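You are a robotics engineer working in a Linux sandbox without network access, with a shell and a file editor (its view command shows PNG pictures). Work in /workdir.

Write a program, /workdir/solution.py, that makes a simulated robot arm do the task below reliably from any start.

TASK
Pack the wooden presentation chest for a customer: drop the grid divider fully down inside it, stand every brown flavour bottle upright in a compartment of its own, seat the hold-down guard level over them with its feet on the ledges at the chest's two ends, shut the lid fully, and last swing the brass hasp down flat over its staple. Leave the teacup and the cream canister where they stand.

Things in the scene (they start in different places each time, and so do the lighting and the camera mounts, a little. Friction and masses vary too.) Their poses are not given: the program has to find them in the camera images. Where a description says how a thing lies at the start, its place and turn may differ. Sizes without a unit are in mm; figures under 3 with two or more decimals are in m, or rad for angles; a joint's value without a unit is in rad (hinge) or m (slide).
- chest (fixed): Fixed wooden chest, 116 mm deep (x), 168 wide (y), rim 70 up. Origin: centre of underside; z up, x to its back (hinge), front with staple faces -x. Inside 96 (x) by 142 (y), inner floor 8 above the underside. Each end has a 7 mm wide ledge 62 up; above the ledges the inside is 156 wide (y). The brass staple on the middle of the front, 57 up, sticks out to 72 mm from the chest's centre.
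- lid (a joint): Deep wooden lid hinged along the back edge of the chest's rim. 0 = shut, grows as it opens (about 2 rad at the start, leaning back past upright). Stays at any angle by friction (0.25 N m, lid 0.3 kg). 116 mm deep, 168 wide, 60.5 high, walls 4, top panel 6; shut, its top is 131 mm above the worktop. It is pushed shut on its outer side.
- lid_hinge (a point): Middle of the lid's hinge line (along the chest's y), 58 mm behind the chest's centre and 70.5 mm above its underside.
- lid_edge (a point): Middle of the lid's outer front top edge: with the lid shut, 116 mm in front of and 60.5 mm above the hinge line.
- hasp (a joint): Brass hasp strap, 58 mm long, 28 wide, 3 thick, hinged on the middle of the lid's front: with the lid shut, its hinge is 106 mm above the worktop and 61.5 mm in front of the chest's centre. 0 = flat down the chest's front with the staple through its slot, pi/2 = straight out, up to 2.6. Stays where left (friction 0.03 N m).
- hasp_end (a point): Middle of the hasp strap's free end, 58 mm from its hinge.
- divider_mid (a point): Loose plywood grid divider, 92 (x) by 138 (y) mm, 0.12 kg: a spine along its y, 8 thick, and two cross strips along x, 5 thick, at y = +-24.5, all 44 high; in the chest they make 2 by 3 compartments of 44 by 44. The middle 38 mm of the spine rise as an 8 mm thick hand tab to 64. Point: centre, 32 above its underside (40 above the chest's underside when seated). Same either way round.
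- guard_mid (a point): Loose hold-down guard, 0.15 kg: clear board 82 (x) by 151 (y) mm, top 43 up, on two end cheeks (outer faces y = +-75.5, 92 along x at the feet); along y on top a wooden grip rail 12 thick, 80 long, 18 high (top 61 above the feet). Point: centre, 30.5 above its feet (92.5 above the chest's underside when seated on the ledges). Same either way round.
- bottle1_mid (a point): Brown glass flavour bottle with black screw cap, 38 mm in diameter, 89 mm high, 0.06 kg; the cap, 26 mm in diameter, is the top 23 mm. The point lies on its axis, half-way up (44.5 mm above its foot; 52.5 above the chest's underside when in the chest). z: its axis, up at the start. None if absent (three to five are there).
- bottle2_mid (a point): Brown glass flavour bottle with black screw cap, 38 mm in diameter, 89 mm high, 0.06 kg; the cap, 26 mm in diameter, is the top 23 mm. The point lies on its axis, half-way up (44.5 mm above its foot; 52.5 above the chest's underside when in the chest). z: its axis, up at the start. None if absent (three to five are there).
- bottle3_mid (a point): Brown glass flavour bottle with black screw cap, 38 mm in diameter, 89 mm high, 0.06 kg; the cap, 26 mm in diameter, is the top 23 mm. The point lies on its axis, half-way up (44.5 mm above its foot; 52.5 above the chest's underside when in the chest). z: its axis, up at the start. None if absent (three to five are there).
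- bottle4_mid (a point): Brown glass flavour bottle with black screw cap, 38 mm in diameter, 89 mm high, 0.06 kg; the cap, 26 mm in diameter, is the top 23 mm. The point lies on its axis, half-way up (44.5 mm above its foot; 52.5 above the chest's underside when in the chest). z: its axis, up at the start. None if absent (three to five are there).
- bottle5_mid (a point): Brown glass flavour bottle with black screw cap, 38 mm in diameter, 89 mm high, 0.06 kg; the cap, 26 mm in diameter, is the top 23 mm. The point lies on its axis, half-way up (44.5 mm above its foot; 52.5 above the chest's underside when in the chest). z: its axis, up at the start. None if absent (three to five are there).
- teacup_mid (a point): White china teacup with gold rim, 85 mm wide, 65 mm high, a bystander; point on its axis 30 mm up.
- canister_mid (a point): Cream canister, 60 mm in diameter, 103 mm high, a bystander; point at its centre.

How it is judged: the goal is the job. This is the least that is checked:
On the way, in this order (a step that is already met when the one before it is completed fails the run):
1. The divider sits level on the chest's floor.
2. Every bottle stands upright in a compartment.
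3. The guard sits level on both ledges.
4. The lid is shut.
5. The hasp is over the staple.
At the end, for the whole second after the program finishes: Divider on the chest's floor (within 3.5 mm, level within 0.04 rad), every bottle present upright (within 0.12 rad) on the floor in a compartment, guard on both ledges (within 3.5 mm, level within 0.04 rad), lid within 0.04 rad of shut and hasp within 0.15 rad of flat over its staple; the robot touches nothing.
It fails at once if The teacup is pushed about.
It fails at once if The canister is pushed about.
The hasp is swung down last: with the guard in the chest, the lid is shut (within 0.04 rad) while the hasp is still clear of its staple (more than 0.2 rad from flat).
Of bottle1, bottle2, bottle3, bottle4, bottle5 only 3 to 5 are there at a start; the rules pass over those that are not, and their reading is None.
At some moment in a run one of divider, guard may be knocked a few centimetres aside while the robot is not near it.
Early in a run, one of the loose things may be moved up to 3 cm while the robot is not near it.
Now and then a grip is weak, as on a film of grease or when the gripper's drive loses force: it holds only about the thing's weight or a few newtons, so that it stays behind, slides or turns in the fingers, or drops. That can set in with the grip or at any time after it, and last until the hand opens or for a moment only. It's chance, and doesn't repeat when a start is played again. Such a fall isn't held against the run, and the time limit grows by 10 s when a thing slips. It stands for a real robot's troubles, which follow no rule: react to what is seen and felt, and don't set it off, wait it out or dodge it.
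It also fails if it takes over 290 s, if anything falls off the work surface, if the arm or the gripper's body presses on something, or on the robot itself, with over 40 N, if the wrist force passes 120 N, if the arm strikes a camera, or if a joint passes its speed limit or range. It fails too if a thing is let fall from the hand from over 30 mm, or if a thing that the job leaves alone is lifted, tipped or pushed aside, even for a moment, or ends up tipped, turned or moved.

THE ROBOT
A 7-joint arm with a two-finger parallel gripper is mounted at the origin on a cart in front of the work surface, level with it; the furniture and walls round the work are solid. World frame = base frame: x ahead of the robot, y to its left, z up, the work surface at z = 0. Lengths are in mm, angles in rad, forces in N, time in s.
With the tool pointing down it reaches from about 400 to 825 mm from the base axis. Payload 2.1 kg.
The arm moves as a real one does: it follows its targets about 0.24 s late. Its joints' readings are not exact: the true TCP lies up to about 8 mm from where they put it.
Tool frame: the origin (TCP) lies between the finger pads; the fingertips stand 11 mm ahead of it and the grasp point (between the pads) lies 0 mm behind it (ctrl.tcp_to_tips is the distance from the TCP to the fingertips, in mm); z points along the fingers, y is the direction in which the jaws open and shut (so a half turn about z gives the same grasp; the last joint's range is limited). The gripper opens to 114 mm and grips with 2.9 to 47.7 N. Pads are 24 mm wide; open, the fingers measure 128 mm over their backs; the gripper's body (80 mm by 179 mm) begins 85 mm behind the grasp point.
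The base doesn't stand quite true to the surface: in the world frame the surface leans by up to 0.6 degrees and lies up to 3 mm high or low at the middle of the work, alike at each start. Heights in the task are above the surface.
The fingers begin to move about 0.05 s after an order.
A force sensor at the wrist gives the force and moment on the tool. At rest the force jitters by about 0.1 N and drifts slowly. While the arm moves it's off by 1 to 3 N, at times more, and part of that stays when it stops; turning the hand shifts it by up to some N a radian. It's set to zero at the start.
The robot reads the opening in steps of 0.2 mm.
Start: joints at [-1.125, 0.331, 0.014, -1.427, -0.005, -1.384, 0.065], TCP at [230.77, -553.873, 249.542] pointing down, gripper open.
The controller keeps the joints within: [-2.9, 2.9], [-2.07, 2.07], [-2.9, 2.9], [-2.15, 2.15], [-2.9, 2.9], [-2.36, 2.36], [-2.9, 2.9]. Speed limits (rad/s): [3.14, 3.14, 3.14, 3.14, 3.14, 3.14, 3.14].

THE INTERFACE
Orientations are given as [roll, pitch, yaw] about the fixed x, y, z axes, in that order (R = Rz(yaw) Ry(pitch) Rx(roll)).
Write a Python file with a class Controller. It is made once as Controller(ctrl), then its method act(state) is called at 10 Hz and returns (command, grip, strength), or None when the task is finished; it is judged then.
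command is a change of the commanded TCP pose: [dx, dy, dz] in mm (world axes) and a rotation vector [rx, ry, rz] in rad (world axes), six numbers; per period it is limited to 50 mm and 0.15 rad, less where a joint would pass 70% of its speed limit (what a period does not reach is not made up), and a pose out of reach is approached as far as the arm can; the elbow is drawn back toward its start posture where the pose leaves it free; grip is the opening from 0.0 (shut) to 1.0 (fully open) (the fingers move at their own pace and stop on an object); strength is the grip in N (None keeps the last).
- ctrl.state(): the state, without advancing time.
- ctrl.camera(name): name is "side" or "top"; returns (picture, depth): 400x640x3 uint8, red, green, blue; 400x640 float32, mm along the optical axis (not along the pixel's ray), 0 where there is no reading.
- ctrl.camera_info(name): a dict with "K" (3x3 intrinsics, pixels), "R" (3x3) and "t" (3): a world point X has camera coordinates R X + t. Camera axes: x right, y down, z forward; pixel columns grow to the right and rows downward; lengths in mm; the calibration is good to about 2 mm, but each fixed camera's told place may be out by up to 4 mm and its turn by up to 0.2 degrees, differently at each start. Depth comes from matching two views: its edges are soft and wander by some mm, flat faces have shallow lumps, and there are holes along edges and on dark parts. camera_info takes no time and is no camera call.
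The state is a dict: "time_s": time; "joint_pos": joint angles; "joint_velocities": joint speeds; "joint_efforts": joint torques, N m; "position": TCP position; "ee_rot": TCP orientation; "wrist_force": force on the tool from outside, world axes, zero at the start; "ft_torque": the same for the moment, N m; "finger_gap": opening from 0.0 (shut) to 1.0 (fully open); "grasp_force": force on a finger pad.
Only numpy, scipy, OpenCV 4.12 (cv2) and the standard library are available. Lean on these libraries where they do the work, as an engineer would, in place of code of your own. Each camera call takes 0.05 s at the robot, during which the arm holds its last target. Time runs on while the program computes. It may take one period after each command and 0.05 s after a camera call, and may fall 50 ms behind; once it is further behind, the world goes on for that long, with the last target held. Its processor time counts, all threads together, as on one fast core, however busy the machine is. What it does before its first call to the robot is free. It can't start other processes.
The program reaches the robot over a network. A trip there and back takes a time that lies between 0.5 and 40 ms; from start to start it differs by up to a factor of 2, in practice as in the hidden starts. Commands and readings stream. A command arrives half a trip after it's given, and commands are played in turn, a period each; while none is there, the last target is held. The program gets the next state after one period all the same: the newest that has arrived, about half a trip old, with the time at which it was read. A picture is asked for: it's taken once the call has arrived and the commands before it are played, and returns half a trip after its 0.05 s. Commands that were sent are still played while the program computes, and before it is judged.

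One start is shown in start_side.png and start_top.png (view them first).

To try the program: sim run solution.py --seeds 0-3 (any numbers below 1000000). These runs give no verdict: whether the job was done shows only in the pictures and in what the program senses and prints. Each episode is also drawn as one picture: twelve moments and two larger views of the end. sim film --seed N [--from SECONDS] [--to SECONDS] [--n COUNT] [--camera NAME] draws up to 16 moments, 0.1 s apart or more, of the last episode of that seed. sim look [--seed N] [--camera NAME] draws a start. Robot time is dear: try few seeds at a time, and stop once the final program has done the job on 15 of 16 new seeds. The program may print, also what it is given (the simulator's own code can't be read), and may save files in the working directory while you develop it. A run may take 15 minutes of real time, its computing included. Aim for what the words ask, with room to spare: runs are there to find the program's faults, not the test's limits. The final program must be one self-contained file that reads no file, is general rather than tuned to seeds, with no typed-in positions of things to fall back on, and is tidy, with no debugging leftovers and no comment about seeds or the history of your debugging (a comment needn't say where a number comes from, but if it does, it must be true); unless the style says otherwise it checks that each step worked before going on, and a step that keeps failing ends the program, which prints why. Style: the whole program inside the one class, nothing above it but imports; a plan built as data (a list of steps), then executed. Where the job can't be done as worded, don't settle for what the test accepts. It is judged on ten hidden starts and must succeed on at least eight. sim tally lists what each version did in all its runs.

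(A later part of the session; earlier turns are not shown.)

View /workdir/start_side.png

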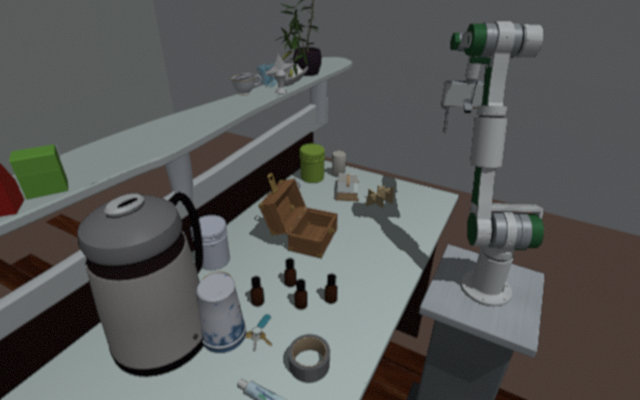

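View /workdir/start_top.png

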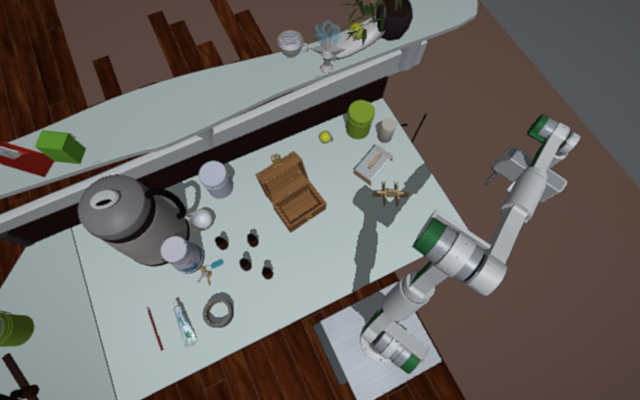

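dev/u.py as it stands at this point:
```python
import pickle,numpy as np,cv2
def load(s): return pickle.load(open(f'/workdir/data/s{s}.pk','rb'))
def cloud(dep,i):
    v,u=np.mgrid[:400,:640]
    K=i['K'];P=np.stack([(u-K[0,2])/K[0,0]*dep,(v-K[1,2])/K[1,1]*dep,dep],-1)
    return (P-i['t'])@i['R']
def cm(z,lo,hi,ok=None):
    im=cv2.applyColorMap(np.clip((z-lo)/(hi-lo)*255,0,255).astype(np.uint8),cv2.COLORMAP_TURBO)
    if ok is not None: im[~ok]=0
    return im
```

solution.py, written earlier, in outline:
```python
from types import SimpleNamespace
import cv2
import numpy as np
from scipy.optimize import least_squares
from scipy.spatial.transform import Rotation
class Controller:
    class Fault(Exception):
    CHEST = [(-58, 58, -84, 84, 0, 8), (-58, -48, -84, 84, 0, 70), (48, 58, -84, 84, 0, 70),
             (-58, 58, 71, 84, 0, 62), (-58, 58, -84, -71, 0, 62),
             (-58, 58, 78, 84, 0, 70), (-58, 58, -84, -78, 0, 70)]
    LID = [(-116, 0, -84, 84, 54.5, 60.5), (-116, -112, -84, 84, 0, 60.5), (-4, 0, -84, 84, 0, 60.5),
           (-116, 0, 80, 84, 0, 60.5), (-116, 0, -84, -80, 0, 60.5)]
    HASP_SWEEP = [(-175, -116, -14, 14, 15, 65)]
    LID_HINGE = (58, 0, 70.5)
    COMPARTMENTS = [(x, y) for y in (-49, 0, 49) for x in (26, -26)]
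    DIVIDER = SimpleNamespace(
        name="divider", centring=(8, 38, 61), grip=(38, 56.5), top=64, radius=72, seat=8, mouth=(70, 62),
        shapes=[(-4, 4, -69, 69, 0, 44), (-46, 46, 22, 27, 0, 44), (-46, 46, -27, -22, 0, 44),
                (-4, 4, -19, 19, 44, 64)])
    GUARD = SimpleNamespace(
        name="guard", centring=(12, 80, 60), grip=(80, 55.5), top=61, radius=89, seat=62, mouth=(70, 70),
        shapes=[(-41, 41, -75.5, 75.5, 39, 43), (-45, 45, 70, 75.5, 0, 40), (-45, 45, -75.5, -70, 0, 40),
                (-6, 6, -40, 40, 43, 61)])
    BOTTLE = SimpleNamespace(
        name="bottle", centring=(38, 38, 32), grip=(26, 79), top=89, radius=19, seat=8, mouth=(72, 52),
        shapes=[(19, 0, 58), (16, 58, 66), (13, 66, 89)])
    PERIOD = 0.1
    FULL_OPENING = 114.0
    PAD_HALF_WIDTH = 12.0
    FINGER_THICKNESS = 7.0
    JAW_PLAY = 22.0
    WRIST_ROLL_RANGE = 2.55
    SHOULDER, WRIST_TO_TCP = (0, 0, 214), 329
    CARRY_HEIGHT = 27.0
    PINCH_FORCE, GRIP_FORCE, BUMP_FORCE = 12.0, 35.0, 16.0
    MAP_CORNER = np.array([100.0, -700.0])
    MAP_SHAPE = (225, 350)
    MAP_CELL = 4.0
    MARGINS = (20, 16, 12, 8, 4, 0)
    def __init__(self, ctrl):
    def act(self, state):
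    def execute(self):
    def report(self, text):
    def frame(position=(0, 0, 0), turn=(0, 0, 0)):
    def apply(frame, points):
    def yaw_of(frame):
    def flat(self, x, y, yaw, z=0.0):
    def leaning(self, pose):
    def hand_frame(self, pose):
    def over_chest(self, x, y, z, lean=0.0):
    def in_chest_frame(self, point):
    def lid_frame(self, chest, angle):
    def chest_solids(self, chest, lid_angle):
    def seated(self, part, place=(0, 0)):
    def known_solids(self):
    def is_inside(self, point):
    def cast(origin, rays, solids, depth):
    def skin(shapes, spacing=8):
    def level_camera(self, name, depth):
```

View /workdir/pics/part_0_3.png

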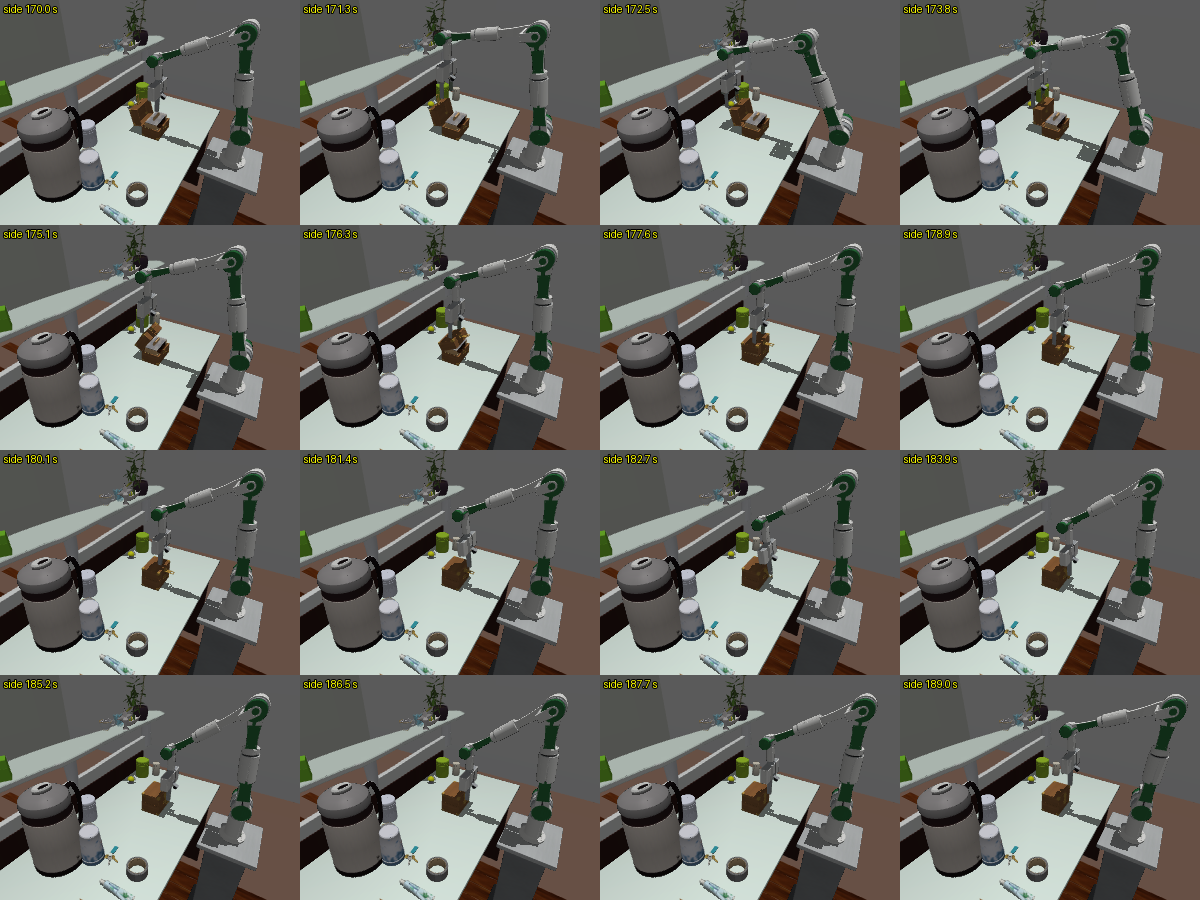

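```bash
cd /workdir; cat > dev/rp.py <<'E'
import sys,time,glob;sys.path.insert(0,'dev');sys.path.insert(0,'.')
from u import *
from solution import Controller
from types import SimpleNamespace as NS
cv2.setNumThreads(1)
np.set_printoptions(suppress=True,linewidth=200,precision=2)
class C(Controller):
    fits=[]
    def fit(s,*a,**k):
        f=super().fit(*a,**k);s.fits.append(round(float(f.misfit),1));return f
    def report(s,t): print(t)
def replay(fn):
    d=pickle.load(open(fn,'rb'))
    m=NS(tcp_to_tips=11.,camera=lambda n:(np.clip(np.float32(d[n][0])*150+20,0,255).astype(np.uint8),d[n][1]),camera_info=lambda n:d['infos'][n])
    c=C(m);c.hand=d['hand'];c.chest=d['chest'];c.lid_angle=d['lid'];c.filled=set(d['filled']);c.bottle_count=d['count']
    c.parts_in=[p for p in (c.DIVIDER,c.GUARD) if p.name in d['parts']];c.target=np.r_[c.hand[:3,3],0,0,0]
    for n in ('top','side'): c.level_camera(n,d[n][1]);c.cameras[n].frame=d['frames'][n]
    c.look(1);c.fits=[]
    return c
if __name__=='__main__':
  for fn in sorted(glob.glob(f'data/look_{sys.argv[1]}_*.pk')):
    c=replay(fn)
    if c.chest is None: continue
    o=[]
    for place in c.COMPARTMENTS:
        F=c.filled;c.filled=F-{place};w=c.windows(c.apply(c.seated(c.BOTTLE,place)[1],(0,0,50)),62,c.known_solids());c.filled=F
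        o.append(('*' if place in F else '')+'%.1f/%.1f'%tuple(c.misfit([x],[c.seated(c.BOTTLE,place)]) for x in w))
    b=c.find_bottles();print(fn[-10:],c.hand[:3,3].round(),*o,len(b),c.fits)
E
python3 dev/rp.py 3; python3 dev/rp.py 0; python3 - <<'E'
import pickle,numpy as np
for s in '03':
    L=pickle.load(open(f'/workdir/data/log_{s}.pk','rb'))
    print([(round(l['time_s'],1),int(abs(l['joint_velocities']).argmax())+1,round(float(abs(l['joint_velocities']).max()),2)) for l in L if abs(l['joint_velocities']).max()>1.5])
E
```

```text
k_3_000.pk [ 233. -553.  245.] 16.8/18.1 16.0/18.3 16.8/19.8 16.7/20.3 15.3/19.9 18.2/20.5 5 [16.0, inf, 4.8, 5.5, 6.8, 4.6, 4.3]
k_3_017.pk [489.  -5. 112.] inf/18.6 inf/18.2 inf/20.1 inf/19.9 inf/19.6 18.4/19.7 5 [17.3, 4.9, 5.5, 6.2, 5.3, 5.0]
k_3_019.pk [ 615. -230.  201.] 17.0/18.4 inf/18.0 16.3/19.2 inf/20.1 15.7/19.5 18.1/20.2 5 [15.1, 5.8, 5.5, 5.5, 4.9, 4.2, 15.7]
k_3_040.pk [488. -23. 141.] inf/17.9 inf/17.1 inf/18.5 17.7/18.8 inf/19.5 18.0/20.3 5 [4.5, 5.2, 6.9, 5.0, 3.5, 15.5, 15.9]
k_3_060.pk [516. -72. 177.] *5.0/6.7 16.3/17.2 16.9/18.7 16.2/18.5 15.8/19.9 18.3/20.5 4 [4.6, 5.7, 5.0, 4.2]
k_3_082.pk [464. -74. 177.] *inf/8.0 *5.3/7.0 inf/19.2 16.7/20.2 15.4/19.7 17.9/21.0 3 [5.5, 4.8, 4.1, 17.0, 15.6]
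k_3_103.pk [515. -23. 177.] *inf/10.2 *inf/7.1 *5.3/7.8 17.5/20.2 15.9/19.8 17.6/20.8 2 [6.3, 4.2]
k_3_126.pk [463. -25. 176.] *inf/11.7 *inf/7.0 *inf/7.6 *inf/10.4 inf/19.2 19.7/20.7 1 [4.9, 16.7]
k_3_148.pk [ 370. -295.  230.] *5.2/9.8 *6.3/6.8 *5.8/7.7 *7.1/10.4 *3.8/8.0 18.4/21.2 0 [18.6]
k_3_150.pk [ 432. -341.  201.] *6.3/9.9 *6.0/7.6 *5.5/6.9 *6.1/10.3 *3.6/6.8 18.1/20.8 0 [18.7]
k_3_170.pk [488. -24. 157.] *inf/inf *inf/5.9 *inf/inf *4.4/8.9 *inf/inf 13.9/14.8 0 [16.2]
k_0_000.pk [ 233. -553.  245.] 16.6/17.4 16.7/15.9 16.2/17.7 16.1/15.9 17.2/17.8 17.5/17.5 4 [16.9, 5.9, 5.5, 7.6, 6.0, 15.2, 15.9, 16.2]
k_0_018.pk [532. -11. 110.] inf/17.4 inf/16.9 inf/18.5 inf/16.7 inf/16.7 17.0/17.9 4 [16.5, 6.2, 5.5, 6.6, 6.1, 15.2, 15.7]
k_0_021.pk [ 480. -329.  202.] 16.8/18.4 16.8/16.3 16.2/18.3 16.0/16.8 17.2/18.0 17.0/18.5 4 [17.4, 5.7, 5.4, 6.9, 6.2, 15.0, 16.1]
k_0_042.pk [528. -33. 139.] inf/18.1 inf/16.8 inf/16.2 17.1/17.5 18.3/17.5 17.8/18.8 4 [5.6, 4.6, 6.7, 6.2, 15.5, 15.6, 16.0]
k_0_062.pk [544. -87. 177.] *7.2/9.0 16.9/17.0 18.0/16.8 16.2/17.2 18.7/17.3 17.8/18.6 3 [5.7, 5.1, 6.4, 15.5, 16.0]
k_0_083.pk [493. -75. 177.] *inf/8.9 *3.9/5.1 inf/16.5 16.6/16.7 19.1/17.4 17.4/18.3 2 [6.2, 6.0, 15.1, 16.2]
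k_0_104.pk [555. -39. 176.] *inf/9.0 *inf/5.5 *6.1/4.9 16.1/17.2 18.9/18.5 18.4/18.6 1 [7.0, 16.3]
k_0_121.pk [ 367. -297.  230.] *8.6/9.5 *6.8/6.3 *7.4/5.0 16.2/16.8 19.0/18.7 18.8/19.4 1 [6.2, 16.2]
k_0_145.pk [ 371. -295.  231.] *7.8/11.6 *5.4/8.7 *7.7/6.3 *4.4/8.6 18.8/19.5 18.1/19.9 0 [15.2, 16.3]
k_0_148.pk [ 639. -223.  200.] *7.9/11.1 *inf/10.7 *6.9/5.5 *4.1/7.5 18.5/18.4 18.3/18.8 0 [20.2, 15.5, 16.2, 16.2]
k_0_167.pk [370. 296. 230.] *7.3/inf *5.6/inf *7.0/inf *4.9/inf 18.6/inf 17.6/inf 0 [16.3]
k_0_170.pk [ 545. -244.  200.] *8.0/10.8 *6.4/9.4 *6.9/5.1 *4.0/8.4 18.6/18.5 18.2/19.6 0 [16.9, 15.5, 16.7]
k_0_190.pk [528. -33. 155.] *inf/inf *inf/6.0 *inf/inf *4.0/6.0 inf/inf 15.6/15.5 0 [15.8, 15.7, 16.3]
[(84.0, 7, 1.72), (84.1, 7, 1.87), (84.2, 7, 1.97), (84.3, 7, 1.97), (84.4, 7, 1.92), (84.5, 7, 1.86), (84.6, 7, 1.59)]
[(61.6, 7, 1.54), (61.7, 7, 1.67), (61.8, 7, 1.74), (61.9, 7, 1.75), (62.0, 7, 1.72), (83.3, 7, 1.7), (83.4, 7, 1.85), (83.5, 7, 1.94), (83.6, 7, 1.97), (83.7, 7, 1.93), (83.8, 7, 1.7)]
```

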